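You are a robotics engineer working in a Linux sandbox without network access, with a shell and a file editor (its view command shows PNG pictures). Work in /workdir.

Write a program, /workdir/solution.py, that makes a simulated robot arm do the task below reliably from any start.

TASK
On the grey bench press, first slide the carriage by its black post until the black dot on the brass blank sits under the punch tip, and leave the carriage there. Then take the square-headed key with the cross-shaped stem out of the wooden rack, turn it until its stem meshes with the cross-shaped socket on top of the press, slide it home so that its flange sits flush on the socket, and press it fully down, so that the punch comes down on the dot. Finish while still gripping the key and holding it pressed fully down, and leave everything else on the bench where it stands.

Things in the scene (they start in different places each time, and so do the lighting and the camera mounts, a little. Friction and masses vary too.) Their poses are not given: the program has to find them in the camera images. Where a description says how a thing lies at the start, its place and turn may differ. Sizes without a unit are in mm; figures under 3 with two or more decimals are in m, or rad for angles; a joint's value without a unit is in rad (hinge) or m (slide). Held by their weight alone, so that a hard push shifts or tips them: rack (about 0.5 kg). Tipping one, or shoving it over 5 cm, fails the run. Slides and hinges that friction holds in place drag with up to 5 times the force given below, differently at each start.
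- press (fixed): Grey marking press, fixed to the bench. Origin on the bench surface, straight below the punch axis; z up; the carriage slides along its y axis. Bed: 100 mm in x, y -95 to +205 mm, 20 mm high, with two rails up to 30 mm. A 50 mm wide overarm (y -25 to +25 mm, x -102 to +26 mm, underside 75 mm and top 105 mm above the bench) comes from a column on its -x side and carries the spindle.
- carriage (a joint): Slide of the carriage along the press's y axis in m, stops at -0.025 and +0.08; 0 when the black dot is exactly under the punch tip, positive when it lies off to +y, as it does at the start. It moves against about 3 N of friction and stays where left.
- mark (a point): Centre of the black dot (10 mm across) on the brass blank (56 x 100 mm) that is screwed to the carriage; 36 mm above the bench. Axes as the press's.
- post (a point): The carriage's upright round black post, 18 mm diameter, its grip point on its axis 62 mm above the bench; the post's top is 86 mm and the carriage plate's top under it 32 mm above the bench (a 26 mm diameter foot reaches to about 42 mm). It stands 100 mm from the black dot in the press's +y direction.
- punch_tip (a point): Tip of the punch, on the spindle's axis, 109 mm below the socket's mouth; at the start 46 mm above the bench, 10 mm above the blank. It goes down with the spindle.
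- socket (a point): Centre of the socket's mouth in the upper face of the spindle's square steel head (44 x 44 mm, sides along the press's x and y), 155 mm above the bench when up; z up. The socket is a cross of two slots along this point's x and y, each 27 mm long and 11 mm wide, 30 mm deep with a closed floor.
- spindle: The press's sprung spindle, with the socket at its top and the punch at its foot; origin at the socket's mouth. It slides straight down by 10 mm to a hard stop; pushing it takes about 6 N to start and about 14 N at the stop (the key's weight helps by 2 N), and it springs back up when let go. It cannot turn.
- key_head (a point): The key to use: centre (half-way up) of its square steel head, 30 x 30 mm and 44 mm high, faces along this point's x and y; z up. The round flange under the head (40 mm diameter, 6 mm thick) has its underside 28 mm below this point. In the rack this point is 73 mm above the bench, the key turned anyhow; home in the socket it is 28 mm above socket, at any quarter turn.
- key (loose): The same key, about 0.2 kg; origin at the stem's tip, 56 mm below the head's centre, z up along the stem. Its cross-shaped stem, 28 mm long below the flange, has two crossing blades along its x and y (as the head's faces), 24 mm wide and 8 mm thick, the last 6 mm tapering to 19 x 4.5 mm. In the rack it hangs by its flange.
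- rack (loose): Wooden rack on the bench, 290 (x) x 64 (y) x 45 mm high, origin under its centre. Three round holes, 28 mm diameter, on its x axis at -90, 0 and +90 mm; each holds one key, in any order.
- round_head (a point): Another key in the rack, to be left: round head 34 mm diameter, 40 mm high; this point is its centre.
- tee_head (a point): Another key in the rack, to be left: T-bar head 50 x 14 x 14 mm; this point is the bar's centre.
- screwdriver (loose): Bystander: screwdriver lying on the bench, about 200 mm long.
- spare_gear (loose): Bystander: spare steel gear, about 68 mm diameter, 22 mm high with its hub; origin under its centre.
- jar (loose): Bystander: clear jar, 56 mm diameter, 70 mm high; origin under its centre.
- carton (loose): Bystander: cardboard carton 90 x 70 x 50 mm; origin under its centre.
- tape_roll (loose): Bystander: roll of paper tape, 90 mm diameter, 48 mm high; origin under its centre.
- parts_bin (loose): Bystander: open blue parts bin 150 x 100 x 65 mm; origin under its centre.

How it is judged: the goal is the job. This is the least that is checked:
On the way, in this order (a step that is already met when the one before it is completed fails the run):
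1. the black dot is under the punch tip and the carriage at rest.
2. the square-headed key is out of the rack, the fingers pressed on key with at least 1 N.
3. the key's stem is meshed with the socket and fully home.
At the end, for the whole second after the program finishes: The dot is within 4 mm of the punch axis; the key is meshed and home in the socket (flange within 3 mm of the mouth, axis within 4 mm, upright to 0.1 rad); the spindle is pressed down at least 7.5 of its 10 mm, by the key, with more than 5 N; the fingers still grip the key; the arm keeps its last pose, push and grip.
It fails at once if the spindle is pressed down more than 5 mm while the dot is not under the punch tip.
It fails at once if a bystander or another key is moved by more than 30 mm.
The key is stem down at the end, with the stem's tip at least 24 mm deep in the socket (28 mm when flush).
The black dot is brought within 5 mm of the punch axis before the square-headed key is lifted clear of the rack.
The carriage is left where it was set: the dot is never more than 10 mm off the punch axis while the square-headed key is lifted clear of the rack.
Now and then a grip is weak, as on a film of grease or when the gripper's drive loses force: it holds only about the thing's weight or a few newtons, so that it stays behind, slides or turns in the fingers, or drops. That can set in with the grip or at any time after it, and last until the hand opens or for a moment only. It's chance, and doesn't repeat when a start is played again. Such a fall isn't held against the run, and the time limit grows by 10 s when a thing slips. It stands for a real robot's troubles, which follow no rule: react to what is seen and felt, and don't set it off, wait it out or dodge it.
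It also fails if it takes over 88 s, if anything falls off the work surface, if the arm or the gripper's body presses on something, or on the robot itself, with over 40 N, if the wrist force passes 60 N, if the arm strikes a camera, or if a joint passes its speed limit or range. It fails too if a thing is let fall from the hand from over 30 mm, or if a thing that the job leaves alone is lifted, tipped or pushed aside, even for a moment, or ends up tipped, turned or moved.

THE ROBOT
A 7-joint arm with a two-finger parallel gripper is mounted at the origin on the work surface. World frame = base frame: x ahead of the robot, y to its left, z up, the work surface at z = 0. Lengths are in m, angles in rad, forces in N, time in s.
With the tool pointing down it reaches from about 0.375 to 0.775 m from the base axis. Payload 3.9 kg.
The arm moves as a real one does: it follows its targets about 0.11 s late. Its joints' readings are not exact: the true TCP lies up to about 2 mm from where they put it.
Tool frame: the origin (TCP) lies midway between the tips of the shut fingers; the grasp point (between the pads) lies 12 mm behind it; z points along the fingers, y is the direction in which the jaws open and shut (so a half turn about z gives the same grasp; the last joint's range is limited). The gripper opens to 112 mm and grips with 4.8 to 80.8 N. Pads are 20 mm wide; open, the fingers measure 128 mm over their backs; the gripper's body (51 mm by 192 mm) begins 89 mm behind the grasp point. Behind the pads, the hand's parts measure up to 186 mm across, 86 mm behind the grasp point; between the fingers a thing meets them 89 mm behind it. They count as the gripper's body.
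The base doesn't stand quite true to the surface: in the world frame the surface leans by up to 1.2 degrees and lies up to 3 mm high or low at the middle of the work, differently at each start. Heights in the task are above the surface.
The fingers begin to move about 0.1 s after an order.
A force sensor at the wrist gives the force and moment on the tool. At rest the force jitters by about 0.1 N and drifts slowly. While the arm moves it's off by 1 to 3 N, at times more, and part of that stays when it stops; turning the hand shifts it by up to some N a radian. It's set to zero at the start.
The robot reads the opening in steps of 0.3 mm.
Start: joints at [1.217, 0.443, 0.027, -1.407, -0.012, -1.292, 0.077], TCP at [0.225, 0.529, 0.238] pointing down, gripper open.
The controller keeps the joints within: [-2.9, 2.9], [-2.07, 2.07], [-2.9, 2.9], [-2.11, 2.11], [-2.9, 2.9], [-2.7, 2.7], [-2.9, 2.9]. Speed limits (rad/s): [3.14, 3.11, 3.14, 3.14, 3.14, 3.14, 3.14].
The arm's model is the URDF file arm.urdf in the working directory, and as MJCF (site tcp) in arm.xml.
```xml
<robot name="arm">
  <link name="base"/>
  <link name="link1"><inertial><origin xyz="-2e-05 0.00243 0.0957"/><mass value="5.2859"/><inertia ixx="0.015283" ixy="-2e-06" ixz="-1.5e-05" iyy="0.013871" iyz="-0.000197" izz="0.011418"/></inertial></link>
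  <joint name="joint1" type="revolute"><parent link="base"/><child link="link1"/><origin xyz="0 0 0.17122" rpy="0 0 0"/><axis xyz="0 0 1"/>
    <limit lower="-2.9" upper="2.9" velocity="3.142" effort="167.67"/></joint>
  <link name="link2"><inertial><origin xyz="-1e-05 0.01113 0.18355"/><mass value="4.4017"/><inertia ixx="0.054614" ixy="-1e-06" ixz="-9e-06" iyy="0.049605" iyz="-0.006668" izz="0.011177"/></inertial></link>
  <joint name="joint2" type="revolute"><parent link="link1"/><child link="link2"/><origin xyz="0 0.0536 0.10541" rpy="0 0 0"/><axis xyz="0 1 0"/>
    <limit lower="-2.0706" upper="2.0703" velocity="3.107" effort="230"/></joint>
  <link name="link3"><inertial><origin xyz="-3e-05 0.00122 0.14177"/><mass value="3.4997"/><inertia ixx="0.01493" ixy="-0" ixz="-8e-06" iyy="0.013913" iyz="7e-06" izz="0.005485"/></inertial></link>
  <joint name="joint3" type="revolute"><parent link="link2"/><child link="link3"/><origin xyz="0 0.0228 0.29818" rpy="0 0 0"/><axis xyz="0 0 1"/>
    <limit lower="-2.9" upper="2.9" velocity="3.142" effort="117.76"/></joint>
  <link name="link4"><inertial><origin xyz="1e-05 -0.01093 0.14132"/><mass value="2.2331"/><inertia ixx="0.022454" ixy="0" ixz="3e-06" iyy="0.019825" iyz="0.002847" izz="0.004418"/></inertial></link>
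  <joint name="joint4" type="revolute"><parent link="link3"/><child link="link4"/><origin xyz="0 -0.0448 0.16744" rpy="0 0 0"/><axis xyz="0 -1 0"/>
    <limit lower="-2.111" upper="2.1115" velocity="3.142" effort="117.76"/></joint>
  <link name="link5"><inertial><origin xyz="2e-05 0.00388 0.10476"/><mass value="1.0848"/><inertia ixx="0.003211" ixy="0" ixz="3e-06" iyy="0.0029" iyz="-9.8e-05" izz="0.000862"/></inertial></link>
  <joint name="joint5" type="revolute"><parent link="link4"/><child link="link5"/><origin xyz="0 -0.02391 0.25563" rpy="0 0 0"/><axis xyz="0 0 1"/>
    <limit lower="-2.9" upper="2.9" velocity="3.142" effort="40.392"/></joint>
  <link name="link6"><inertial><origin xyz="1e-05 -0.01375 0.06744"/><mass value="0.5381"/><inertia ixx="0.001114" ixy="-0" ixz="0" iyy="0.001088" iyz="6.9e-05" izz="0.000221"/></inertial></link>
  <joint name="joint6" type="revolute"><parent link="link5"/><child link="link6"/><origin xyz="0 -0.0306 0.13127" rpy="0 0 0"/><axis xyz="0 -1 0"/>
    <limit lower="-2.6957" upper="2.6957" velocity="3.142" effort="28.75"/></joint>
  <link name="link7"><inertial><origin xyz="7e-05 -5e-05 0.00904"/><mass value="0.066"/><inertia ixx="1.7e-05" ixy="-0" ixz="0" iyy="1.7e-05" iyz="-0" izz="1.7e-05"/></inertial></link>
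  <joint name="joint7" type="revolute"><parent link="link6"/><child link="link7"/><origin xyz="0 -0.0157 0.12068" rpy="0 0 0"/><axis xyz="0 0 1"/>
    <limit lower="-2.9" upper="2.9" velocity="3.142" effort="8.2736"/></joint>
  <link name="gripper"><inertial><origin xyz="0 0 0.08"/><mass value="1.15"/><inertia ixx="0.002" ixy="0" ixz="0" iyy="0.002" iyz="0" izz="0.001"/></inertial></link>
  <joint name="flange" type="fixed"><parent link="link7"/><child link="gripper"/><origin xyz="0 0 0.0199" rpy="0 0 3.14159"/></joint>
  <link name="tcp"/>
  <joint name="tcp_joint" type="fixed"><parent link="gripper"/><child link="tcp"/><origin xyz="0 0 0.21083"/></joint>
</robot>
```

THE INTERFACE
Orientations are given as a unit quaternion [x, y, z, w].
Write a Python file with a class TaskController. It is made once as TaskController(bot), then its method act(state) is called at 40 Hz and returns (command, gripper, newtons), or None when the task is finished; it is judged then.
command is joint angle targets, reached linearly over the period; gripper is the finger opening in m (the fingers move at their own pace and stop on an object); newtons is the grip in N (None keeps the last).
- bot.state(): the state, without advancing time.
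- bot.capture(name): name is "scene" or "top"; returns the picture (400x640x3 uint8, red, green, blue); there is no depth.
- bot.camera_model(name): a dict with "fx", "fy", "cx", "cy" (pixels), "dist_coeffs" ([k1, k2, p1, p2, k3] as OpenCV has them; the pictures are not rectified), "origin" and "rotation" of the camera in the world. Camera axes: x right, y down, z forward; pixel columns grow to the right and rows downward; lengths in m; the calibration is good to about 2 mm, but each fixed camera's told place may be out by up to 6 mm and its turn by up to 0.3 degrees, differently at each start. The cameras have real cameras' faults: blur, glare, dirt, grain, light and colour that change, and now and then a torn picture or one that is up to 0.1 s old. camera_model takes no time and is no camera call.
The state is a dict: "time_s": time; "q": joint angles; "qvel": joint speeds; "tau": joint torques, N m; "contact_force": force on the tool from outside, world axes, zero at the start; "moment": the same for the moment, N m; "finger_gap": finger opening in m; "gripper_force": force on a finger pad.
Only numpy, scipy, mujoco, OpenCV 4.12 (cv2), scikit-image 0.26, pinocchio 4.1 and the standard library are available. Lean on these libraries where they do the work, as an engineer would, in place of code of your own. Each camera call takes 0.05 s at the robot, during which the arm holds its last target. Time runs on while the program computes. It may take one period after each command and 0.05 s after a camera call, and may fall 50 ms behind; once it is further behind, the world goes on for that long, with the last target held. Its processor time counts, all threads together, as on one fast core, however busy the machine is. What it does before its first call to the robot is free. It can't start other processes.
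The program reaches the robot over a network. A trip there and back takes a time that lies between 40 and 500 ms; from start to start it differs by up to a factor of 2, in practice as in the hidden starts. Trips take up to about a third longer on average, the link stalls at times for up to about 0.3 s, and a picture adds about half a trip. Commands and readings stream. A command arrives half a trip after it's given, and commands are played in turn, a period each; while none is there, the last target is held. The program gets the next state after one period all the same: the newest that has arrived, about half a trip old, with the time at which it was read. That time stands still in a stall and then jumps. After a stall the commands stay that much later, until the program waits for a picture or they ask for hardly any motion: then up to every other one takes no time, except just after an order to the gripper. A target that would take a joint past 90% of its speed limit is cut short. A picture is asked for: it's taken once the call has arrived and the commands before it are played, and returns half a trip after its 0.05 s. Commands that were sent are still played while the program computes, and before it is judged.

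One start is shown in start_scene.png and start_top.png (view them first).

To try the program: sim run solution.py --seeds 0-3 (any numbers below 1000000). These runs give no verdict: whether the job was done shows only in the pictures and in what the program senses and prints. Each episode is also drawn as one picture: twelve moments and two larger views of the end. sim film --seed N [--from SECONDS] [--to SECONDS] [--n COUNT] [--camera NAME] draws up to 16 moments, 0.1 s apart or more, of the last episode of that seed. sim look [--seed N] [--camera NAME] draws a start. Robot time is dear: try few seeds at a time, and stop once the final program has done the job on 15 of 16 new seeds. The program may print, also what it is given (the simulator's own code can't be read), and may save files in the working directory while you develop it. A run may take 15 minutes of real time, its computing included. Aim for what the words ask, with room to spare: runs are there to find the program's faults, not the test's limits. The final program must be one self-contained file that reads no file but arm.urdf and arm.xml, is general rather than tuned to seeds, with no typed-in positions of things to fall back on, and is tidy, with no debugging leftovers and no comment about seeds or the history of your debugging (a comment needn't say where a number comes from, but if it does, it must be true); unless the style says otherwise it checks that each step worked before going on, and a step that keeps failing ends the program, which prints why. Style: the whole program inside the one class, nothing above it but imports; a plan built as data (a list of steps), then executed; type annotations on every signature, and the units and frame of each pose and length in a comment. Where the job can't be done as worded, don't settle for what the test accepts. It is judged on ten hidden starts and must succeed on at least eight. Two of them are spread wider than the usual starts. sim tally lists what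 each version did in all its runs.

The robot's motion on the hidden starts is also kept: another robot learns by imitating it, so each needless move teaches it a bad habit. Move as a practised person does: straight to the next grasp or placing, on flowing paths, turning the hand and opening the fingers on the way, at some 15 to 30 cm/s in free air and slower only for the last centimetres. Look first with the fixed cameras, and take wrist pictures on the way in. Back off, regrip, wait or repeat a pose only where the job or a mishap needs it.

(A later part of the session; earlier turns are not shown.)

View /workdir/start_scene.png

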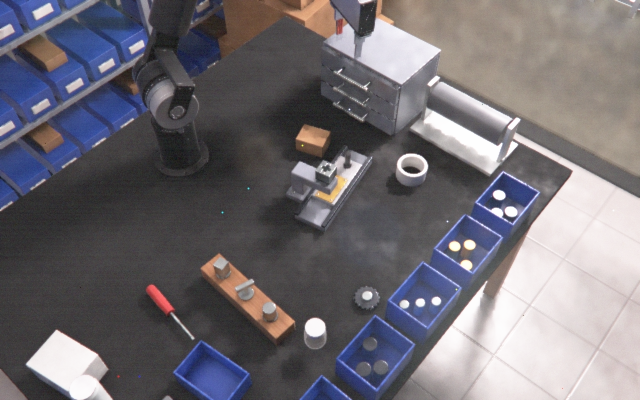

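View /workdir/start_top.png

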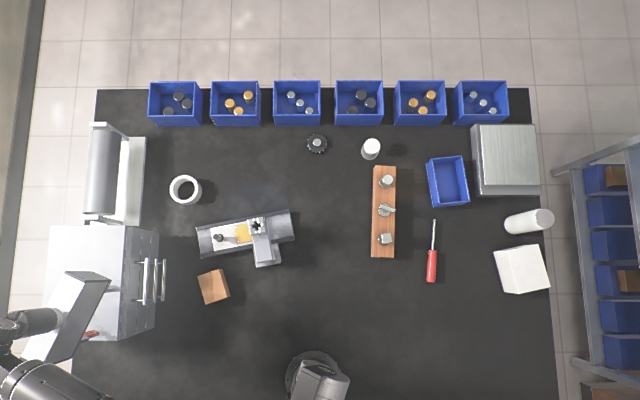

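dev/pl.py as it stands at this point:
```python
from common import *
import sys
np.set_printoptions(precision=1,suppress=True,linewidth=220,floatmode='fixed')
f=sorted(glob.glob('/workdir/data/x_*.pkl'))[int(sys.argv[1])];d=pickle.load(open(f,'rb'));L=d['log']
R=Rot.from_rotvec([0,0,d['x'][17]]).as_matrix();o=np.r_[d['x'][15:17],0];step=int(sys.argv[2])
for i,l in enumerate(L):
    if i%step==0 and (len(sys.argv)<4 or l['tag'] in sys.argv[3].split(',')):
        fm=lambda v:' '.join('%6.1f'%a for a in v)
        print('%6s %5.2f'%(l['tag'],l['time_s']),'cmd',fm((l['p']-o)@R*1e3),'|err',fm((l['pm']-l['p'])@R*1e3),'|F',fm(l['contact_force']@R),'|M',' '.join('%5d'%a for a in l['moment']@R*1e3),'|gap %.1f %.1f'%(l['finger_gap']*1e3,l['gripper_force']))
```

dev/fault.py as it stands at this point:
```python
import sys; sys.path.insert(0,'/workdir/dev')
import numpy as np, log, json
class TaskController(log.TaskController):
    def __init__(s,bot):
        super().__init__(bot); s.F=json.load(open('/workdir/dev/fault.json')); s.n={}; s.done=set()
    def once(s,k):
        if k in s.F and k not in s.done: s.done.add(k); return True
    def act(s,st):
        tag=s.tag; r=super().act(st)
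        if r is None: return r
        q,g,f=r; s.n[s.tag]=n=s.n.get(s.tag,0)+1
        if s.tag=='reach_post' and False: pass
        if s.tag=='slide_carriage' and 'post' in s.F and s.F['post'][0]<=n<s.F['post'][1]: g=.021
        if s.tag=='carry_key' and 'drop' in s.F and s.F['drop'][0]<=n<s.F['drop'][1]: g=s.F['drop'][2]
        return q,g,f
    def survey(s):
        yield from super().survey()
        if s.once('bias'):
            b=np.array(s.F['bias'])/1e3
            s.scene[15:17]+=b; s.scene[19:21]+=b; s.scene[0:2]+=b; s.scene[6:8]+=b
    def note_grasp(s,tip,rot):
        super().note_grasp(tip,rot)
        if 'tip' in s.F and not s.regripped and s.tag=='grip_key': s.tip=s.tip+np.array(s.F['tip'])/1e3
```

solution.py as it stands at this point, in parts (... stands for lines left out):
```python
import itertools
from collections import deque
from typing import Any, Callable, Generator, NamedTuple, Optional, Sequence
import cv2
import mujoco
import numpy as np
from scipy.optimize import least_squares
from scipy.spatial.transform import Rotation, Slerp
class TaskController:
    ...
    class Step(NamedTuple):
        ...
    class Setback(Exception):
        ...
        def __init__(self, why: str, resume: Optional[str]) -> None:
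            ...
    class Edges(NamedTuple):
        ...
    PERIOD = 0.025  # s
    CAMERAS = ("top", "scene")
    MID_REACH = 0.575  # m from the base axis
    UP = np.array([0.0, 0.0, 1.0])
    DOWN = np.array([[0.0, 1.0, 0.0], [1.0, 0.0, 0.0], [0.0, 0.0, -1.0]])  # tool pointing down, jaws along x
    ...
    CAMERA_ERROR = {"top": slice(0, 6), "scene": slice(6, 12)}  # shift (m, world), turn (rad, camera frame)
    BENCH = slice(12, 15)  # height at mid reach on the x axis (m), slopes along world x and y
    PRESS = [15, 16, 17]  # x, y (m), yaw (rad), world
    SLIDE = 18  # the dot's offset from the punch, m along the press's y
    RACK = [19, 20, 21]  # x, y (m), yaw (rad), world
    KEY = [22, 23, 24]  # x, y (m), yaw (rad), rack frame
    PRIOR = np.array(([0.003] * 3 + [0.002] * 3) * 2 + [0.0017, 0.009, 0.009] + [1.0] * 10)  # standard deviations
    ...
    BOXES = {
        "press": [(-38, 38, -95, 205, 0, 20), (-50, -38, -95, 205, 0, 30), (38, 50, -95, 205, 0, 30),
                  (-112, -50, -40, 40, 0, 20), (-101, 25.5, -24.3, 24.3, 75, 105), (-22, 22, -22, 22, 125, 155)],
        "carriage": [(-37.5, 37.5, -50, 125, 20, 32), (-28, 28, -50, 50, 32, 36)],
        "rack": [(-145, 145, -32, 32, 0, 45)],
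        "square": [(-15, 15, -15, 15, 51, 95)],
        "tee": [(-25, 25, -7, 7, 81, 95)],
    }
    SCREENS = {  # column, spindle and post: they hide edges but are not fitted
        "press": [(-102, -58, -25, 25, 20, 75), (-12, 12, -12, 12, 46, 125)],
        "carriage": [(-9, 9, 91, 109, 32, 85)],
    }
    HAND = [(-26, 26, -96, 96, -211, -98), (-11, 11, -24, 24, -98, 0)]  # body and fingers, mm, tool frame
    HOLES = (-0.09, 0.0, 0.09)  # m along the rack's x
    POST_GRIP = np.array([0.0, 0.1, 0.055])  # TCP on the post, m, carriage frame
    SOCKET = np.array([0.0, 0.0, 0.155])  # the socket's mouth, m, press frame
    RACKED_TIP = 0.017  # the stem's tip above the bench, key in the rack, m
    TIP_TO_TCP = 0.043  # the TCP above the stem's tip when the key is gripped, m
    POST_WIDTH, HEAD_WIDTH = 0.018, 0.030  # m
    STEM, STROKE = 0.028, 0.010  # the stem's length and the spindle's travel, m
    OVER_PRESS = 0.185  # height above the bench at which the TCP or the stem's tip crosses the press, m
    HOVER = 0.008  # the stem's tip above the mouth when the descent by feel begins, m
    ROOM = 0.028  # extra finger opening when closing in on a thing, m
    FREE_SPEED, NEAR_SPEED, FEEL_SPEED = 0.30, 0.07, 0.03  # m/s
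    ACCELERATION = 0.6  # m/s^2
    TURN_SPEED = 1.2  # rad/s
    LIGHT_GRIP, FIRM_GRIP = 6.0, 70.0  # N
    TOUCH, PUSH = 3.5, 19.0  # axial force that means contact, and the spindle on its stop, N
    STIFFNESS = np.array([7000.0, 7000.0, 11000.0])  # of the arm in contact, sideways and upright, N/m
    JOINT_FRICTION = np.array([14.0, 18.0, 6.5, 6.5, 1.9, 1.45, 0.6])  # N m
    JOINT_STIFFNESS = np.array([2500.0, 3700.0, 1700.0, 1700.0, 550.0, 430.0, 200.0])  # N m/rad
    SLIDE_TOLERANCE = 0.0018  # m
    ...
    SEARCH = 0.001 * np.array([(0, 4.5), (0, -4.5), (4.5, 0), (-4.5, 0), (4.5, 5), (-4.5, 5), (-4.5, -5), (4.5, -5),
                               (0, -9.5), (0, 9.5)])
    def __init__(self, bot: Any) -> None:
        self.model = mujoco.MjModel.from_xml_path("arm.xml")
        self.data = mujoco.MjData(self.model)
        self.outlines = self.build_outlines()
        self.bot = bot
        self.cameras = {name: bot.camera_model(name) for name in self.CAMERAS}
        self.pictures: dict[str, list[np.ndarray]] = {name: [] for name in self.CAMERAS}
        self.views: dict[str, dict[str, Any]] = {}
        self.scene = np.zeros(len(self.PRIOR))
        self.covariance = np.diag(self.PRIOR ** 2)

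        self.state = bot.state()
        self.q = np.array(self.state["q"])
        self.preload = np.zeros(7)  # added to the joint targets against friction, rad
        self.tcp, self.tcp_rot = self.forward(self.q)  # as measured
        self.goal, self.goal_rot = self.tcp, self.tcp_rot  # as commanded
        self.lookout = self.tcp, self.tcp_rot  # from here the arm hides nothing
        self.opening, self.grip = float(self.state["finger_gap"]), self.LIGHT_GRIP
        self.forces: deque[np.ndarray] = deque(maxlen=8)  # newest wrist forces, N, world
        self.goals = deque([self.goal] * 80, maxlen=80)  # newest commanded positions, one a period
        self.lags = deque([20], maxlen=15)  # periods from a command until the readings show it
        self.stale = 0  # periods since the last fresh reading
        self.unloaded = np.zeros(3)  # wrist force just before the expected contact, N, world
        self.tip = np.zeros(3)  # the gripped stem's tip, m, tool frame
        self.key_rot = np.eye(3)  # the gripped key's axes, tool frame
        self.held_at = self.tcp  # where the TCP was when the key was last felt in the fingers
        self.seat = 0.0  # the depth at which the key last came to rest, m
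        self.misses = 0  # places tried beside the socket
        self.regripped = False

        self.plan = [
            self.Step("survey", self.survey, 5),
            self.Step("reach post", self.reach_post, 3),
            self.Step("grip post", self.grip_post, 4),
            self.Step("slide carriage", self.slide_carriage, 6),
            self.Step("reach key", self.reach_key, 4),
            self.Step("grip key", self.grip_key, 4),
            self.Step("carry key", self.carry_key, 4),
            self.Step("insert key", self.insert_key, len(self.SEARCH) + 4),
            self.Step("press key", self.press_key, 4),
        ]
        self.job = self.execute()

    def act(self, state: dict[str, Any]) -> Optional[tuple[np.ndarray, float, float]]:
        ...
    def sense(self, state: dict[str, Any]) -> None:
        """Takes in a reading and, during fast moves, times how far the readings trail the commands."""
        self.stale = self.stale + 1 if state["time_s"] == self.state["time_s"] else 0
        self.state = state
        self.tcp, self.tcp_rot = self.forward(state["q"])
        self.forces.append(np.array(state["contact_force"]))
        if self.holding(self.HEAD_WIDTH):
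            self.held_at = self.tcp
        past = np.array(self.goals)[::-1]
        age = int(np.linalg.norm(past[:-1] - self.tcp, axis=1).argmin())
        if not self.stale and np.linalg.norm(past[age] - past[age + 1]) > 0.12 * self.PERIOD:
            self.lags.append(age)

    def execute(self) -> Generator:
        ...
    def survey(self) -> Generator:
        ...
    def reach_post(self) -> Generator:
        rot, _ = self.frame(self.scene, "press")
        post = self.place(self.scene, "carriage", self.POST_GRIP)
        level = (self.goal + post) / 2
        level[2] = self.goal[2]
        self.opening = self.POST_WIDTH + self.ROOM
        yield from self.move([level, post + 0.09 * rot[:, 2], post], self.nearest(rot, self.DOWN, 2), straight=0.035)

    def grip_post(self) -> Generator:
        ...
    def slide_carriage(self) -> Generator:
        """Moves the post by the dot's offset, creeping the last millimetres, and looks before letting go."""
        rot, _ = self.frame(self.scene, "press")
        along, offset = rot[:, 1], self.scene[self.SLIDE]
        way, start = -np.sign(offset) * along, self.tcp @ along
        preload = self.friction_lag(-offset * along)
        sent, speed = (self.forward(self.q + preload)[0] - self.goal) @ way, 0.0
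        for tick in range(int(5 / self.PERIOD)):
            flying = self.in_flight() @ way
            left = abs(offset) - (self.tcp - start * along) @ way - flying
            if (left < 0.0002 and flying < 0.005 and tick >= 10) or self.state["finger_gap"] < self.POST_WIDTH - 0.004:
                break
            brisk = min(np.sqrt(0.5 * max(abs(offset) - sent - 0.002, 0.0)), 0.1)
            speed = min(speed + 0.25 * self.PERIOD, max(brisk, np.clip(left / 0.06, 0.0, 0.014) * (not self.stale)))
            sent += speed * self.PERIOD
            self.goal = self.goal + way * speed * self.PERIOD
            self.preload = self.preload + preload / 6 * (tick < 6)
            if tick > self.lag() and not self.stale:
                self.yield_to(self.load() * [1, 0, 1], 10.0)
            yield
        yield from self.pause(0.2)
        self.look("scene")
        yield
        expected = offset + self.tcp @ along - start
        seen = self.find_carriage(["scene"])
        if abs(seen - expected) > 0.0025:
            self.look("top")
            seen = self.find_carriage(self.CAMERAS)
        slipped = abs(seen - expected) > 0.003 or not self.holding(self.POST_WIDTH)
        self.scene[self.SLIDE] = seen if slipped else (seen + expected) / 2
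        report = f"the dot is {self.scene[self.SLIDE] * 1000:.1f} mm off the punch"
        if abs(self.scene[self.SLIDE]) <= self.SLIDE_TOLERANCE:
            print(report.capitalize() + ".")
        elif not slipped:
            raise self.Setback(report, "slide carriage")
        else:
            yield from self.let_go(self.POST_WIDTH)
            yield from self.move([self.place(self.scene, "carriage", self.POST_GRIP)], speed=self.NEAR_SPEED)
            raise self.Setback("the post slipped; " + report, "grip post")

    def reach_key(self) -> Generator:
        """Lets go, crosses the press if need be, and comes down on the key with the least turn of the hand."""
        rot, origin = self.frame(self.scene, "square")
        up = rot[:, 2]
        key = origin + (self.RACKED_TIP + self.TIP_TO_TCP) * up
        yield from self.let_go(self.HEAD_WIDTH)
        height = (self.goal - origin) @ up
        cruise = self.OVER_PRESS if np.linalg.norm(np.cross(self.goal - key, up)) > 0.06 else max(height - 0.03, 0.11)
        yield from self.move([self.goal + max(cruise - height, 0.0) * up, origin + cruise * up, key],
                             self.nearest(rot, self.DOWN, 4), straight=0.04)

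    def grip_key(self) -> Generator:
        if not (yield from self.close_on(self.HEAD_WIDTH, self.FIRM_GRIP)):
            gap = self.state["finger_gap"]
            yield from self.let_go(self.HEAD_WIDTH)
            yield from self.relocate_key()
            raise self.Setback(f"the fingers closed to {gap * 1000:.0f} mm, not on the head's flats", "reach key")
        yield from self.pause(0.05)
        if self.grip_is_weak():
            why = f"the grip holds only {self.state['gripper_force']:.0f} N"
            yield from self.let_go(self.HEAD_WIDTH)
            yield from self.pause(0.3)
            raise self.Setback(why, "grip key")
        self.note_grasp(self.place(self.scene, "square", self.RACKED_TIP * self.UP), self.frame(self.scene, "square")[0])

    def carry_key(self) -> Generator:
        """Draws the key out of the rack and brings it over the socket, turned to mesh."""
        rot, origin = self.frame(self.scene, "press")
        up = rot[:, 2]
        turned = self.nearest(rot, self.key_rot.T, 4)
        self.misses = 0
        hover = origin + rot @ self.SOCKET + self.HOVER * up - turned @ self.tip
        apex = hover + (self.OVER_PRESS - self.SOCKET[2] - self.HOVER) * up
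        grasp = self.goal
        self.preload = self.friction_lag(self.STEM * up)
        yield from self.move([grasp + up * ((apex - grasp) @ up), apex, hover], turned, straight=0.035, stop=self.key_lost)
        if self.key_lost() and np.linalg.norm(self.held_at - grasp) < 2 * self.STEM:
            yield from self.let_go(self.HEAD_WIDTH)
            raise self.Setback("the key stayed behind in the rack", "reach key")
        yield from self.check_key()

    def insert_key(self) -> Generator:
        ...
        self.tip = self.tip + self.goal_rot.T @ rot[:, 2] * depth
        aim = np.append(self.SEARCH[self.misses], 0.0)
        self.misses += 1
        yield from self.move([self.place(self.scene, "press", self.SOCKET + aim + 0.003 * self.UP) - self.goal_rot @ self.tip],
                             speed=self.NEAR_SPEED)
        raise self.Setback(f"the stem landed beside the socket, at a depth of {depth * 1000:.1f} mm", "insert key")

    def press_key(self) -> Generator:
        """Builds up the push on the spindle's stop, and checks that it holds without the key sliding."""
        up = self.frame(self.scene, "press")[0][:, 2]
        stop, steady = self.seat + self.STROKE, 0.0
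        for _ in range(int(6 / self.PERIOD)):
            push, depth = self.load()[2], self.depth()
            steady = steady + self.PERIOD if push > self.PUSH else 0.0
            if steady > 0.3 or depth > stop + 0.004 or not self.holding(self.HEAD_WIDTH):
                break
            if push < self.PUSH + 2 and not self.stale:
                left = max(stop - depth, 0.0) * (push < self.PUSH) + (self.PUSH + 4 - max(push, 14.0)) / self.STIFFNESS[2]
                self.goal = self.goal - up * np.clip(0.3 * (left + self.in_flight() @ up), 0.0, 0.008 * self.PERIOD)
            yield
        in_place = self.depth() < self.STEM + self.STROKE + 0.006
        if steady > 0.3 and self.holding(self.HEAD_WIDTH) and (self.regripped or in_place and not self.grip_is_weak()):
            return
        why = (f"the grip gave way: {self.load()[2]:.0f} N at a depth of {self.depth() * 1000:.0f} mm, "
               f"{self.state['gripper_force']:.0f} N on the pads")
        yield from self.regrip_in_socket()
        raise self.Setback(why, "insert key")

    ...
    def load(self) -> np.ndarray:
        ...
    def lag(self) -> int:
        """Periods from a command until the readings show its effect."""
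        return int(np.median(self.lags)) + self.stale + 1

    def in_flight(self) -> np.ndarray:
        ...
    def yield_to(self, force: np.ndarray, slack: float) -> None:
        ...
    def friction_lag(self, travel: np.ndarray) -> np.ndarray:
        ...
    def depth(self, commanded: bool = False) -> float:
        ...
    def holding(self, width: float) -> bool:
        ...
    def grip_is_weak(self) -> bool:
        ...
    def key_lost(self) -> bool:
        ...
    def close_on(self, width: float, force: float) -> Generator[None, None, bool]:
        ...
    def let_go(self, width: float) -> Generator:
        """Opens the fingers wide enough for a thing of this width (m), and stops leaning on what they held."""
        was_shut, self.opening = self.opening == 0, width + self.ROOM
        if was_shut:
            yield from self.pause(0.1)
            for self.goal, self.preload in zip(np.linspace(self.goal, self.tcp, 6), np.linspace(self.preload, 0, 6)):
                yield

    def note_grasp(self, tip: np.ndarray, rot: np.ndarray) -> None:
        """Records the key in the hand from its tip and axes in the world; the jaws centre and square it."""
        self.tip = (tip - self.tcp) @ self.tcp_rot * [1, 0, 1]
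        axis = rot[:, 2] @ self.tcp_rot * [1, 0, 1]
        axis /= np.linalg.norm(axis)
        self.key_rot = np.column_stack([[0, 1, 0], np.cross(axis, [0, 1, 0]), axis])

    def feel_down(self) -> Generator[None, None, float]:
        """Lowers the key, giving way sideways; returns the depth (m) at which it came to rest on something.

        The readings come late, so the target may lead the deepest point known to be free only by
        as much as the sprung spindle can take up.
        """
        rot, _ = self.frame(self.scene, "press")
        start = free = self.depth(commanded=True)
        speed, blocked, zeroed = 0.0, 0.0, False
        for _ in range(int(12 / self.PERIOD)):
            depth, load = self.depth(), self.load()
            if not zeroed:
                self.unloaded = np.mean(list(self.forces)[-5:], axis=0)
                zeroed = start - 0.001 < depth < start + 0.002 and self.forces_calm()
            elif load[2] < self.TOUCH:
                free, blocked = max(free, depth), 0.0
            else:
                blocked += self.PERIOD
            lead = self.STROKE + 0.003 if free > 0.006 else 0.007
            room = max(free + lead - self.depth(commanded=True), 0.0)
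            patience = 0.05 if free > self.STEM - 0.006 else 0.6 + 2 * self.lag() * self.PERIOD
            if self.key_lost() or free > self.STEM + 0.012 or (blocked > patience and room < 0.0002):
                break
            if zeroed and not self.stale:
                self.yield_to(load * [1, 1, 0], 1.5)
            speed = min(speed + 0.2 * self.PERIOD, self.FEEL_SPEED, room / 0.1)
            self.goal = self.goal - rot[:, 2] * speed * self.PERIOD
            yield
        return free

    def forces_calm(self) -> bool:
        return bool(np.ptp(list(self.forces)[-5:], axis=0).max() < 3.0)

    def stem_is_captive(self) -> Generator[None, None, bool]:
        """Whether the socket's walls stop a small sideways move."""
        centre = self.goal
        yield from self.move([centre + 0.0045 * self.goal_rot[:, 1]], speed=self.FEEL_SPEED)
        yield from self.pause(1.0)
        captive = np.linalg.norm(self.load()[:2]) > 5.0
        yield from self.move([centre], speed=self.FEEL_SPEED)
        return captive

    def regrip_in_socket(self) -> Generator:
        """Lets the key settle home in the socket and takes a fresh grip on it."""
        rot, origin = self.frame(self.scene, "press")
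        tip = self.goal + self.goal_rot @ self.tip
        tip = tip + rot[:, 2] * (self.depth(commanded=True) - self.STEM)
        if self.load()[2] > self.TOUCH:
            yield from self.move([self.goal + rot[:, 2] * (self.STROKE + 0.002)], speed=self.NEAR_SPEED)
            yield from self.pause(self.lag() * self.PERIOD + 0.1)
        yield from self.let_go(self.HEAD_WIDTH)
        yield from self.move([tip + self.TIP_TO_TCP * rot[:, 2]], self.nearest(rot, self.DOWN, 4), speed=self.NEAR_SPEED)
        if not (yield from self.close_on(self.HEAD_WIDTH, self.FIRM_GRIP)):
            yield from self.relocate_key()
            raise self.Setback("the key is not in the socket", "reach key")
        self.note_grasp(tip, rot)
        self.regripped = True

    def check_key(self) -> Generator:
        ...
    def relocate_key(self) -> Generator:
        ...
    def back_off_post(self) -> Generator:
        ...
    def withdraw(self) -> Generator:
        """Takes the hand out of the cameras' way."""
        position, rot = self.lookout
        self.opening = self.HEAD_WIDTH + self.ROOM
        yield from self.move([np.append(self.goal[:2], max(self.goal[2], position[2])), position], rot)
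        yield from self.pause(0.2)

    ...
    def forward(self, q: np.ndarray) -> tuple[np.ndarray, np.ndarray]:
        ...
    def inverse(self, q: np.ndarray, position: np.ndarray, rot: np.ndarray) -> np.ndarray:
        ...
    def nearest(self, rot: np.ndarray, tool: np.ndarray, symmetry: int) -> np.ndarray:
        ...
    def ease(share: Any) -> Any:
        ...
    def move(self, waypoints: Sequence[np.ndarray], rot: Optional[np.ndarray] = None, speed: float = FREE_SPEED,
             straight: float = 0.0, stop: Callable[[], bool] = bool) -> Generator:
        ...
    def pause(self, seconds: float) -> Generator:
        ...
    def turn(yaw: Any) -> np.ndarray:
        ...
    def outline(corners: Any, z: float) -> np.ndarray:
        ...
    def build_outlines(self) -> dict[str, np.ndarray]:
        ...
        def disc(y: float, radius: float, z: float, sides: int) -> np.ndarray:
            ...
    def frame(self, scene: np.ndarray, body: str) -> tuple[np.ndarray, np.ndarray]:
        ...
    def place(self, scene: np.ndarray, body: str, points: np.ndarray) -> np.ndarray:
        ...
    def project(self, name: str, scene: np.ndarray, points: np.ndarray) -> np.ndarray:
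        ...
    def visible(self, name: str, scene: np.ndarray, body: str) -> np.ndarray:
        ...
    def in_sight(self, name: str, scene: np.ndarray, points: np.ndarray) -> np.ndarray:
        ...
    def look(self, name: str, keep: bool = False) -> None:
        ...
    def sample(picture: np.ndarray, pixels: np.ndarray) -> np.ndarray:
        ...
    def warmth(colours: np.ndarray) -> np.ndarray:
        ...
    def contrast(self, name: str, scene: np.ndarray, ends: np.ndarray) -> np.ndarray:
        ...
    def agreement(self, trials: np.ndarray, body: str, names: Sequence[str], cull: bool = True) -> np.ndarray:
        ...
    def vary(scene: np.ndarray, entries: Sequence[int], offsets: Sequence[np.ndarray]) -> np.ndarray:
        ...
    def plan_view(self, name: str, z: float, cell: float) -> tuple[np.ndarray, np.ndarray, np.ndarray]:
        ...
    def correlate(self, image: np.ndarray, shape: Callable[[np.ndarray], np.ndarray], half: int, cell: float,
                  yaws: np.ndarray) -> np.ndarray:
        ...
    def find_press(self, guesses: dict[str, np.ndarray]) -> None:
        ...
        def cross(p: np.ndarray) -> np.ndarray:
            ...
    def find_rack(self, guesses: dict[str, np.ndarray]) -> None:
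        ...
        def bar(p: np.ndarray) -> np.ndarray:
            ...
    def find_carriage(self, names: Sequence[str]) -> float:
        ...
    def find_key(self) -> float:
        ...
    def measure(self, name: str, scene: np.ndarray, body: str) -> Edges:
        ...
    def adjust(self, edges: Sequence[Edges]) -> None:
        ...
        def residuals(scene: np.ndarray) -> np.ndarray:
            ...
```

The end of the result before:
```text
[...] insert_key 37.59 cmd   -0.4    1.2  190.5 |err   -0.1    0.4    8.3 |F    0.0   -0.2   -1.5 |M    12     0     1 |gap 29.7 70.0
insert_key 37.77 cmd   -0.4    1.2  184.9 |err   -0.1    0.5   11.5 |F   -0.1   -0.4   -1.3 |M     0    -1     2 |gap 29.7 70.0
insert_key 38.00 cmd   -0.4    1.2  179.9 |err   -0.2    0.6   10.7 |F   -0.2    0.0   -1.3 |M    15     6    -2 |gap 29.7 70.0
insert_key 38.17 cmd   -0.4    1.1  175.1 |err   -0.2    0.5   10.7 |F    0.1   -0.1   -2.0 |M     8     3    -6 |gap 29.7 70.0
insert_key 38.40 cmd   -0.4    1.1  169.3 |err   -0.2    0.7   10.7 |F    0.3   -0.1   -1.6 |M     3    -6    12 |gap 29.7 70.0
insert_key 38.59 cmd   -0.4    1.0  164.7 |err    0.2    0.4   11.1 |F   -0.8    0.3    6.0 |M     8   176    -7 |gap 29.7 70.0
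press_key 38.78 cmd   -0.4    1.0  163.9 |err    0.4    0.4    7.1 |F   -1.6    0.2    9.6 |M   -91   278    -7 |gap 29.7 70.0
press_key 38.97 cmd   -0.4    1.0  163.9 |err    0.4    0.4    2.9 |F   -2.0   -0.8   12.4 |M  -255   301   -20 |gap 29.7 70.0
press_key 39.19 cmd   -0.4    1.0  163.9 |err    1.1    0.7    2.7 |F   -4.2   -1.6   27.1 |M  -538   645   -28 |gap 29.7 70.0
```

```bash
cd /workdir/dev; python pl.py -1 4 reach_key,grip_key,carry_key | cut -c1-140 | sed -n '28,95p'
```

```text
reach_key 12.90 cmd   39.1 -204.2   78.7 |err    2.7    8.3   69.5 |F   -0.2   -1.5    1.0 |M   -35     6     3 |gap 58.0 0.0
reach_key 12.97 cmd   39.2 -204.2   71.7 |err    3.4    3.7   60.8 |F    0.3   -0.6    0.3 |M   -47     5    -6 |gap 58.0 0.0
reach_key 13.09 cmd   39.2 -204.3   65.2 |err    3.3    1.3   44.5 |F   -0.2   -1.1   -0.1 |M    -6     8    11 |gap 58.0 0.0
reach_key 13.11 cmd   39.2 -204.3   61.9 |err    3.3    1.2   45.2 |F   -0.8   -1.3    0.3 |M     0    14     6 |gap 58.0 0.0
grip_key 13.26 cmd   39.2 -204.3   61.3 |err    3.1    1.2   27.7 |F   -0.3   -0.3    0.6 |M    10     4     0 |gap 58.0 0.0
grip_key 13.40 cmd   39.2 -204.3   61.3 |err    1.5    0.7   16.0 |F   -0.2    0.2   -0.3 |M    -7    27    -6 |gap 58.0 0.0
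grip_key 13.47 cmd   39.2 -204.3   61.3 |err    1.3    0.4   11.5 |F   -0.2   -0.4    0.1 |M     5    -5     5 |gap 58.0 0.0
grip_key 13.57 cmd   39.2 -204.3   61.3 |err    0.8    0.1    5.5 |F   -0.2   -0.6    0.3 |M     0    10     0 |gap 58.0 0.0
grip_key 13.68 cmd   39.2 -204.3   61.3 |err   -0.0   -0.2    0.8 |F   -0.3   -0.1   -0.4 |M    15    12    -4 |gap 58.0 0.0
grip_key 13.75 cmd   39.2 -204.3   61.3 |err   -0.1   -0.3    0.2 |F   -0.0   -0.2   -0.0 |M     8    10    -4 |gap 56.6 0.0
grip_key 13.90 cmd   39.2 -204.3   61.3 |err    0.1   -0.3    0.1 |F    0.1   -0.0   -0.0 |M    11    -6     4 |gap 40.5 0.0
grip_key 13.97 cmd   39.2 -204.3   61.3 |err    0.0   -0.3    0.1 |F    0.2    0.1    0.1 |M     4     3     6 |gap 31.1 0.0
grip_key 14.10 cmd   39.3 -204.3   61.3 |err   -0.0   -0.3    0.1 |F   -0.3   -0.1    1.6 |M    16    18    -3 |gap 29.7 69.9
carry_key 14.14 cmd   39.3 -204.3   62.6 |err   -0.0   -0.3   -1.2 |F   -0.3    0.2    1.8 |M    17     2     0 |gap 29.7 69.9
carry_key 14.29 cmd   39.3 -204.3   67.7 |err   -0.0   -0.3   -6.3 |F   -0.2    0.1    1.8 |M    15     0     0 |gap 29.7 69.9
carry_key 14.40 cmd   39.3 -204.2   74.7 |err    0.0   -0.4  -13.3 |F   -0.4   -0.1    1.6 |M     7    10     9 |gap 29.7 69.9
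carry_key 14.50 cmd   39.3 -204.1   82.0 |err    0.0   -0.4  -20.6 |F   -0.2    0.0    0.0 |M    -4     0     0 |gap 31.1 0.0
carry_key 14.57 cmd   39.2 -204.1   92.5 |err   -0.5   -0.5  -30.9 |F   -0.1   -0.4   -0.0 |M    -1    15     0 |gap 33.4 0.0
carry_key 14.70 cmd   39.2 -203.9  108.9 |err   -0.5   -0.7  -42.6 |F   -0.9    0.9    0.2 |M     8     2    -3 |gap 34.0 0.0
carry_key 14.80 cmd   39.2 -203.7  131.3 |err    0.1   -0.8  -57.8 |F   -0.3    0.3   -0.0 |M     0    -4     5 |gap 34.0 0.0
carry_key 14.88 cmd   38.9 -202.4  158.1 |err    0.6   -2.1  -78.7 |F   -0.6    0.6    0.0 |M    -1   -18    -8 |gap 34.0 0.0
carry_key 14.99 cmd   37.8 -196.6  181.9 |err    1.4   -7.9  -91.5 |F    0.1   -0.2   -0.7 |M     4     2   -10 |gap 34.0 0.0
carry_key 15.08 cmd   35.9 -186.6  200.2 |err    2.9  -18.0  -96.6 |F   -0.3   -0.6   -0.6 |M     4     3     5 |gap 34.0 0.0
carry_key 15.11 cmd   33.2 -172.4  213.8 |err    5.5  -32.2 -105.8 |F    0.4    0.1   -0.6 |M    -4     0    10 |gap 34.0 0.0
carry_key 15.30 cmd   29.7 -153.6  223.2 |err    8.9  -51.0  -69.8 |F   -0.3   -0.9    0.3 |M   -75    -7    -1 |gap 30.6 0.0
carry_key 15.39 cmd   25.4 -130.8  227.9 |err   14.1  -71.9  -54.8 |F   -0.8    0.7    1.7 |M    25   -21    -4 |gap 20.4 0.0
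carry_key 15.47 cmd   21.7 -111.6  228.6 |err   16.9  -89.8  -50.1 |F    0.1   -1.3   -1.2 |M   -56   -31     2 |gap 10.2 0.0
carry_key 15.59 cmd   19.5  -99.7  228.5 |err   15.8  -94.3  -36.7 |F    0.4   -0.5   -0.2 |M   -54     2     1 |gap 1.1 0.0
carry_key 15.68 cmd   18.8  -96.1  228.5 |err   15.2  -87.1  -22.3 |F    0.7   -0.1    1.1 |M   -43   -17     0 |gap 0.6 0.0
carry_key 15.79 cmd   18.8  -96.1  228.5 |err   12.1  -69.4   -9.6 |F    0.6   -1.4    1.4 |M   -54    -3     1 |gap 0.6 0.0
carry_key 15.90 cmd   22.9 -119.8  226.2 |err    3.9  -22.6   -0.1 |F   -0.6   -0.8    0.3 |M     8    10     4 |gap 0.6 0.0
reach_key 15.97 cmd   29.1 -155.5  222.9 |err   -5.2   29.5    5.1 |F    0.6    1.2   -0.4 |M    61    21     4 |gap 0.6 0.0
reach_key 16.10 cmd   29.5 -157.2  221.8 |err   -9.0   51.2    6.7 |F   -0.2    1.9   -0.4 |M    91    18     6 |gap 0.6 0.0
reach_key 16.18 cmd   30.5 -162.3  218.7 |err  -11.2   62.7    9.9 |F    0.1    1.2    0.7 |M    95    13     2 |gap 0.6 0.0
reach_key 16.30 cmd   31.7 -168.1  215.0 |err  -12.8   71.4   13.5 |F    0.2    0.3   -0.0 |M    42     6     7 |gap 4.8 0.0
reach_key 16.39 cmd   32.9 -174.1  211.4 |err  -11.3   63.1   17.1 |F   -0.1    5.1    0.4 |M   301    92     1 |gap 15.0 0.0
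reach_key 16.47 cmd   34.4 -181.1  205.6 |err   -7.6   44.5   22.6 |F   -1.6   -3.4    0.4 |M  -332   -51    -1 |gap 24.3 0.0
reach_key 16.59 cmd   36.1 -189.4  193.6 |err   -5.8   37.0   33.3 |F    0.7   -0.6    0.6 |M   -32   -28     3 |gap 39.9 0.0
reach_key 16.68 cmd   37.5 -196.5  174.2 |err   -6.1   39.8   49.1 |F   -0.1    0.7    0.6 |M    40    10    12 |gap 51.2 0.0
reach_key 16.77 cmd   38.5 -201.3  148.5 |err   -6.7   39.1   70.4 |F   -0.4    0.3    0.1 |M    12    15     3 |gap 56.9 0.0
reach_key 16.89 cmd   39.0 -203.4  123.3 |err   -6.0   32.2   89.5 |F    0.6    0.8    0.6 |M     9    23    -4 |gap 58.0 0.0
reach_key 16.99 cmd   39.1 -203.9  103.8 |err   -4.5   25.2  103.0 |F    0.6   -0.1    0.1 |M    23    10     7 |gap 58.0 0.0
reach_key 17.10 cmd   39.1 -204.1   90.4 |err   -2.4   15.8  104.2 |F   -0.2   -1.0    0.8 |M   -18     1     0 |gap 58.0 0.0
reach_key 17.20 cmd   39.1 -204.1   82.0 |err   -0.8    8.3   93.9 |F   -0.4   -1.5    0.7 |M   -24    -6   -11 |gap 58.0 0.0
reach_key 17.27 cmd   39.1 -204.2   75.0 |err   -0.0    4.2   82.8 |F    0.4   -0.6    0.2 |M   -34    -4     0 |gap 58.0 0.0
reach_key 17.39 cmd   39.2 -204.2   68.0 |err   -0.0    0.6   60.0 |F   -0.3   -0.9   -0.4 |M   -21    10    -6 |gap 58.0 0.0
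reach_key 17.49 cmd   39.2 -204.3   62.6 |err   -0.4   -0.3   44.4 |F    0.5   -0.4   -0.1 |M    -2     7    -4 |gap 58.0 0.0
reach_key 17.60 cmd   39.2 -204.3   61.3 |err   -0.6   -0.4   29.9 |F    0.2    0.5   -0.4 |M    -1     0     4 |gap 58.0 0.0
grip_key 17.68 cmd   39.2 -204.3   61.3 |err   -0.5   -0.4   22.8 |F    0.4   -0.5   -0.3 |M     6    10    -3 |gap 58.0 0.0
grip_key 17.79 cmd   39.2 -204.3   61.3 |err    0.1   -0.4   14.8 |F    0.9    0.1    0.9 |M     2    12   -13 |gap 58.0 0.0
grip_key 17.88 cmd   39.2 -204.3   61.3 |err    0.3   -0.4    9.2 |F    0.1   -0.7    0.6 |M     6     0    -2 |gap 58.0 0.0
grip_key 17.98 cmd   39.2 -204.3   61.3 |err    0.1   -0.4    3.1 |F   -0.3   -0.3   -0.2 |M    -1     8    -7 |gap 58.0 0.0
grip_key 18.08 cmd   39.2 -204.3   61.3 |err   -0.2   -0.4    0.1 |F   -0.1   -0.1   -0.1 |M     0     8     4 |gap 58.0 0.0
grip_key 18.19 cmd   39.2 -204.3   61.3 |err    0.1   -0.4   -0.1 |F    0.0   -0.1   -0.1 |M    -3   -10     4 |gap 52.1 0.0
grip_key 18.30 cmd   39.2 -204.3   61.3 |err    0.1   -0.4   -0.1 |F    0.1    0.2    0.0 |M    20     0     2 |gap 39.3 0.0
grip_key 18.38 cmd   39.2 -204.3   61.3 |err    0.1   -0.8   -0.0 |F    0.4   -0.4    1.0 |M    21   -25     5 |gap 29.7 70.3
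carry_key 18.46 cmd   39.3 -204.3   61.4 |err   -0.1   -0.8   -0.2 |F    0.0    0.4    0.6 |M    74   -48     5 |gap 29.7 69.9
carry_key 18.54 cmd   39.3 -204.3   63.6 |err   -0.1   -0.7   -2.3 |F    0.1   -0.7    2.4 |M  -146   -57   -13 |gap 29.7 69.9
carry_key 18.70 cmd   39.3 -204.2   69.4 |err   -0.1   -0.6   -8.2 |F    0.5   -0.5    1.0 |M   -81  -126    -7 |gap 30.0 12.3
carry_key 18.78 cmd   39.2 -204.2   76.4 |err   -0.1   -0.6  -15.2 |F    0.2   -0.3    1.2 |M   -81  -114   -14 |gap 30.0 12.2
carry_key 18.88 cmd   39.2 -204.1   84.1 |err   -0.1   -0.7  -22.9 |F    0.5   -0.3    1.1 |M   -94  -112    -7 |gap 30.0 12.2
carry_key 19.00 cmd   39.2 -204.0   96.1 |err   -0.2   -0.8  -34.7 |F    0.6   -0.2   -1.4 |M     7  -105     6 |gap 30.0 12.2
carry_key 19.10 cmd   39.2 -203.9  114.0 |err   -1.3   -1.0  -49.8 |F   -0.3    0.1   -1.8 |M    -4   -11    -3 |gap 30.0 12.2
carry_key 19.19 cmd   39.1 -203.7  138.0 |err   -0.8   -1.1  -67.6 |F   -0.2    0.4   -1.0 |M    -1   -28     2 |gap 29.7 70.0
carry_key 19.30 cmd   38.7 -201.4  164.7 |err    0.4   -3.4  -85.7 |F    0.6    0.7   -1.0 |M     6   -17    15 |gap 29.7 70.0
carry_key 19.38 cmd   37.3 -194.5  187.0 |err    1.6  -10.3 -100.5 |F   -0.3    0.1   -2.6 |M     8    -8    10 |gap 29.7 70.0
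carry_key 19.50 cmd   35.2 -183.4  204.1 |err    3.4  -21.4 -102.0 |F   -0.1   -0.0   -2.9 |M     4    -3     0 |gap 29.7 70.0
carry_key 19.56 cmd   32.3 -168.1  216.5 |err    6.1  -36.7 -103.8 |F   -0.4   -0.7   -2.1 |M     6     2    -4 |gap 29.7 70.0
```

```bash
cd /workdir; python - <<'E'
s=open('solution.py').read()
def rep(a,b,n=1):
    global s
    assert s.count(a)>=1,a
    s=s.replace(a,b)
def between(a,b,new):
    global s
    i=s.index(a); j=s.index(b,i); s=s[:i]+new+s[j:]
between("        preload = self.friction_lag(-offset","        yield from self.pause(0.2)\n        self.look",'''        preload = self.friction_lag(-offset * along) * (abs(offset) > 0.008)
        sent, speed = (self.forward(self.q + preload)[0] - self.goal) @ way, 0.0
        for tick in range(int(6 / self.PERIOD)):
            left = abs(offset) - (self.tcp - start * along) @ way
            if left < 0.001 or self.state["finger_gap"] < self.POST_WIDTH - 0.004:
                break
            brisk = min(np.sqrt(0.5 * max(abs(offset) - sent - 0.002, 0.0)), 0.1)
            creep = np.clip((left - self.in_flight() @ way) / 0.06, 0.0, 0.014) * (not self.stale)
            speed = min(speed + 0.25 * self.PERIOD, max(brisk, creep))
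            sent += speed * self.PERIOD
            self.goal = self.goal + way * speed * self.PERIOD
            self.preload = self.preload + preload / 6 * (tick < 6)
            if tick > self.lag() and not self.stale:
                self.yield_to(self.load() * [1, 0, 1], 10.0)
            yield
''')
rep('''        yield from self.pause(0.2)
        self.look("scene")''','''        self.look("scene")''')
rep("if abs(seen - expected) > 0.0025:","if abs(seen - expected) > 0.002:")
rep("slipped = abs(seen - expected) > 0.003 or","slipped = abs(seen - expected) > 0.0028 or")
rep("return int(np.median(self.lags)) + self.stale + 1","return int(np.percentile(self.lags, 25)) + self.stale + 1")
rep("deque([20], maxlen=15)","deque([20], maxlen=40)")
between("        was_shut, self.opening","    def note_grasp",'''        leaning, self.opening = self.state["gripper_force"] > 0, width + self.ROOM
        if leaning:
            yield from self.pause(0.1)
            for self.goal, self.preload in zip(np.linspace(self.goal, self.tcp, 6), np.linspace(self.preload, 0, 6)):
                yield
        elif self.state["finger_gap"] < width - 0.004:
            yield from self.pause(0.35)

''')
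rep('''        yield from self.let_go(self.HEAD_WIDTH)
        height =''','''        if self.opening < self.HEAD_WIDTH + self.ROOM:
            yield from self.let_go(self.HEAD_WIDTH)
        height =''')
between("    def feel_down","    def stem_is_captive",'''    def feel_down(self) -> Generator[None, None, float]:
        """Lowers the key, giving way sideways; returns the depth (m) at which it came to rest on something.

        The readings come late, so the target may lead the deepest point known to be free only by
        as much as the sprung spindle can take up. Until the mouth, the force sensor's zero is tracked.
        """
        up = self.frame(self.scene, "press")[0][:, 2]
        start, free = self.depth(commanded=True), -np.inf
        speed, blocked = 0.0, 0.0
        if not self.misses:
            self.unloaded = np.mean(self.forces, axis=0)
        for _ in range(int(12 / self.PERIOD)):
            depth, load = self.depth(), self.load()
            if load[2] < self.TOUCH:
                free, blocked = max(free, depth), 0.0
                if depth < -0.003 and not self.misses and (self.forces[-1] - self.unloaded) @ up < self.TOUCH:
                    self.unloaded = self.unloaded + 0.2 * (self.forces[-1] - self.unloaded)
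            else:
                blocked += self.PERIOD
            lead = self.STROKE + 0.003 if free > 0.006 else 0.007
            room = max(max(free, start) + lead - self.depth(commanded=True), 0.0)
            patience = 0.05 if free > self.STEM - 0.006 else 0.5 + self.lag() * self.PERIOD
            if self.key_lost() or free > self.STEM + 0.012 or (blocked > patience and room < 0.0002):
                break
            if depth > -0.003 and not self.stale:
                self.yield_to(load * [1, 1, 0], 2.0)
            speed = min(speed + 0.2 * self.PERIOD, self.FEEL_SPEED, room / 0.1)
            self.goal = self.goal - up * speed * self.PERIOD
            yield
        return free if np.isfinite(free) else start

''')
between("        rot, _ = self.frame(self.scene, \"press\")\n        yield from self.move([self.goal + rot[:, 2] * (self.depth","    def press_key",'''        up = self.frame(self.scene, "press")[0][:, 2]
        yield from self.rise(self.depth(commanded=True) - depth + 0.005)
        if depth > 0.006 and (yield from self.stem_is_captive()):
            yield from self.regrip_in_socket()
            raise self.Setback(f"the key stopped {depth * 1000:.0f} mm deep in the socket; gripped it anew", "press key")
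        if self.misses == len(self.SEARCH):
            raise self.Setback("the stem does not find the socket", None)
        if not -0.002 < depth < 0.006:  # the key has slid in the fingers
            self.tip = self.tip + self.goal_rot.T @ up * depth
        aim = self.SOCKET + np.append(self.SEARCH[self.misses], 0.005)
        self.misses += 1
        yield from self.move([self.place(self.scene, "press", aim) - self.goal_rot @ self.tip], speed=self.FEEL_SPEED)
        raise self.Setback(f"the stem landed beside the socket, at a depth of {depth * 1000:.1f} mm", "insert key")

''')
rep('''        raise self.Setback(why, "insert key")''','''        raise self.Setback(why, "press key")''')
rep('''            yield from self.move([self.goal + rot[:, 2] * (self.STROKE + 0.002)], speed=self.NEAR_SPEED)
            yield from self.pause(self.lag() * self.PERIOD + 0.1)
''','''            yield from self.rise(self.depth(commanded=True) - self.depth() + self.STROKE)
''')
rep('''    def stem_is_captive''','''    def rise(self, height: float) -> Generator:
        """Backs off along the spindle by a height (m), and waits until the load is felt to be gone."""
        up = self.frame(self.scene, "press")[0][:, 2]
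        self.preload = self.friction_lag(height * up)
        yield from self.move([self.goal + height * up], speed=self.NEAR_SPEED)
        for _ in range(int(1.5 / self.PERIOD)):
            if self.load()[2] < self.TOUCH:
                break
            self.goal = self.goal + 0.005 * self.PERIOD * up
            yield

    def stem_is_captive''')
rep('''        self.regripped = True

    def check''','''        self.seat, self.regripped = self.depth(), True
        self.preload = self.friction_lag(-self.STROKE * rot[:, 2]) / 2

    def check''')
rep('''        self.misses = 0
        hover''','''        self.misses, self.regripped = 0, False
        hover''')
rep('''            self.held_at = self.tcp
''','''            self.held_at = self.tcp
''')
rep("if self.holding(self.HEAD_WIDTH):\n            self.held_at","if abs(state[\"finger_gap\"] - self.HEAD_WIDTH) < 0.002 and state[\"gripper_force\"] > 0:\n            self.held_at")
rep('''            yield from self.let_go(self.HEAD_WIDTH)
            raise self.Setback("the key stayed''','''            raise self.Setback("the key stayed''')
open('solution.py','w').write(s)
E
echo '{"drop":[52,70,0.032]}' > dev/fault.json
sim run dev/fault.py --seeds 13-16 | grep -v "^      carriage\|touch"
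```

```text
seed 13: ran (58.89 s, 0.47 s of it while the program computed)
  peaks (forces smoothed over 0.04 s; joint_speed as a share of its limit): {'wrist_N': 22.06, 'joint_speed': 0.36}
  printed:
      id 1799218053845585692 [ 608.7   28.7 -169.5   28.3  519.6 -261.5  121.8  -89.5    0.   520.5]
    The dot is 0.1 mm off the punch.
    13.2 s: the key has slipped out of the fingers
    16.1 s, carry key: the key was lost and found again
    26.3 s, grip key: the fingers closed to 12 mm, not on the head's flats
    36.2 s, grip key: the fingers closed to 25 mm, not on the head's flats
    46.3 s, grip key: the fingers closed to 24 mm, not on the head's flats
    56.2 s, grip key: the fingers closed to 24 mm, not on the head's flats
    Giving up at 'grip key': the fingers closed to 24 mm, not on the head's flats
      survey 0.0s 0N | reach_post 3.1s 3N | grip_post 0.7s 18N | slide_carriage 1.3s 23N | reach_key 20.5s 13N | grip_key 21.6s 5N | carry_key 5.5s 4N lag 13
      rack moved [array([-0.5, -0.5, -6. ]), array([0.5, 0. , 0. ])] carriage 0.0
seed 14: ran (59.18 s, 0.42 s of it while the program computed)
  peaks (forces smoothed over 0.04 s; joint_speed as a share of its limit): {'wrist_N': 17.41, 'joint_speed': 0.36}
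  printed:
      id 1799218054182526069 [ 632.3  144.7  253.5   53.7  417.8 -255.4   -6.9   89.9    0.6 -637.1]
    The dot is 0.0 mm off the punch.
    13.3 s: the key has slipped out of the fingers
    16.0 s, carry key: the key was lost and found again
    26.4 s, grip key: the fingers closed to 24 mm, not on the head's flats
    36.4 s, grip key: the fingers closed to 25 mm, not on the head's flats
    46.4 s, grip key: the fingers closed to 25 mm, not on the head's flats
    56.4 s, grip key: the fingers closed to 24 mm, not on the head's flats
    Giving up at 'grip key': the fingers closed to 24 mm, not on the head's flats
      survey 0.0s 0N | reach_post 2.7s 3N | grip_post 0.8s 14N | slide_carriage 1.6s 13N | reach_key 20.8s 7N | grip_key 21.5s 18N | carry_key 5.3s 19N lag 18
      rack moved [array([ 0., -1.,  0.]), array([0. , 0.5, 3. ])] carriage 0.0
seed 15: ran (59.49 s, 0.53 s of it while the program computed)
  peaks (forces smoothed over 0.04 s; joint_speed as a share of its limit): {'wrist_N': 12.84, 'joint_speed': 0.38}
  printed:
      id 1799218053779183624 [ 534.7  196.5 -318.6   50.7  523.1 -234.4  -13.7  -89.2   -0.   340.9]
    The dot is 0.4 mm off the punch.
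    14.2 s: the key has slipped out of the fingers
    16.6 s, carry key: the key was lost and found again
    26.5 s, grip key: the fingers closed to 25 mm, not on the head's flats
    36.5 s, grip key: the fingers closed to 23 mm, not on the head's flats
    46.6 s, grip key: the fingers closed to 23 mm, not on the head's flats
    56.5 s, grip key: the fingers closed to 23 mm, not on the head's flats
    Giving up at 'grip key': the fingers closed to 23 mm, not on the head's flats
      survey 0.0s 0N | reach_post 2.6s 3N | grip_post 0.8s 2N | slide_carriage 1.8s 13N | reach_key 20.2s 12N | grip_key 21.3s 6N | carry_key 5.1s 6N lag 16
      rack moved [array([ 0. , -0.5, -6. ]), array([-0.5,  1. ,  0. ])] carriage 0.0
seed 16: ran (58.85 s, 0.69 s of it while the program computed)
  peaks (forces smoothed over 0.04 s; joint_speed as a share of its limit): {'wrist_N': 9.3, 'joint_speed': 0.27}
  printed:
      id 1799218058148523955 [ 535.6  101.9 -108.7   52.8  563.9 -112.9 -136.1   89.3    0.7 -561.3]
    The dot is 0.2 mm off the punch.
    13.6 s: the key has slipped out of the fingers
    16.2 s, carry key: the key was lost and found again
    26.0 s, grip key: the fingers closed to 23 mm, not on the head's flats
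    35.8 s, grip key: the fingers closed to 25 mm, not on the head's flats
    45.8 s, grip key: the fingers closed to 25 mm, not on the head's flats
    55.8 s, grip key: the fingers closed to 25 mm, not on the head's flats
    Giving up at 'grip key': the fingers closed to 25 mm, not on the head's flats
      survey 0.0s 0N | reach_post 2.8s 3N | grip_post 0.8s 1N | slide_carriage 1.7s 9N | reach_key 19.4s 6N | grip_key 21.1s 4N | carry_key 5.2s 5N lag 18
      rack moved [array([ 2.5, -1. ,  0. ]), array([ 0.,  0., -3.])] carriage 0.3
seed 13 drawn, picture: /workdir/pics/film_37_13.png
seed 14 drawn, picture: /workdir/pics/film_37_14.png
seed 15 drawn, picture: /workdir/pics/film_37_15.png
seed 16 drawn, picture: /workdir/pics/film_37_16.png
4 run
```

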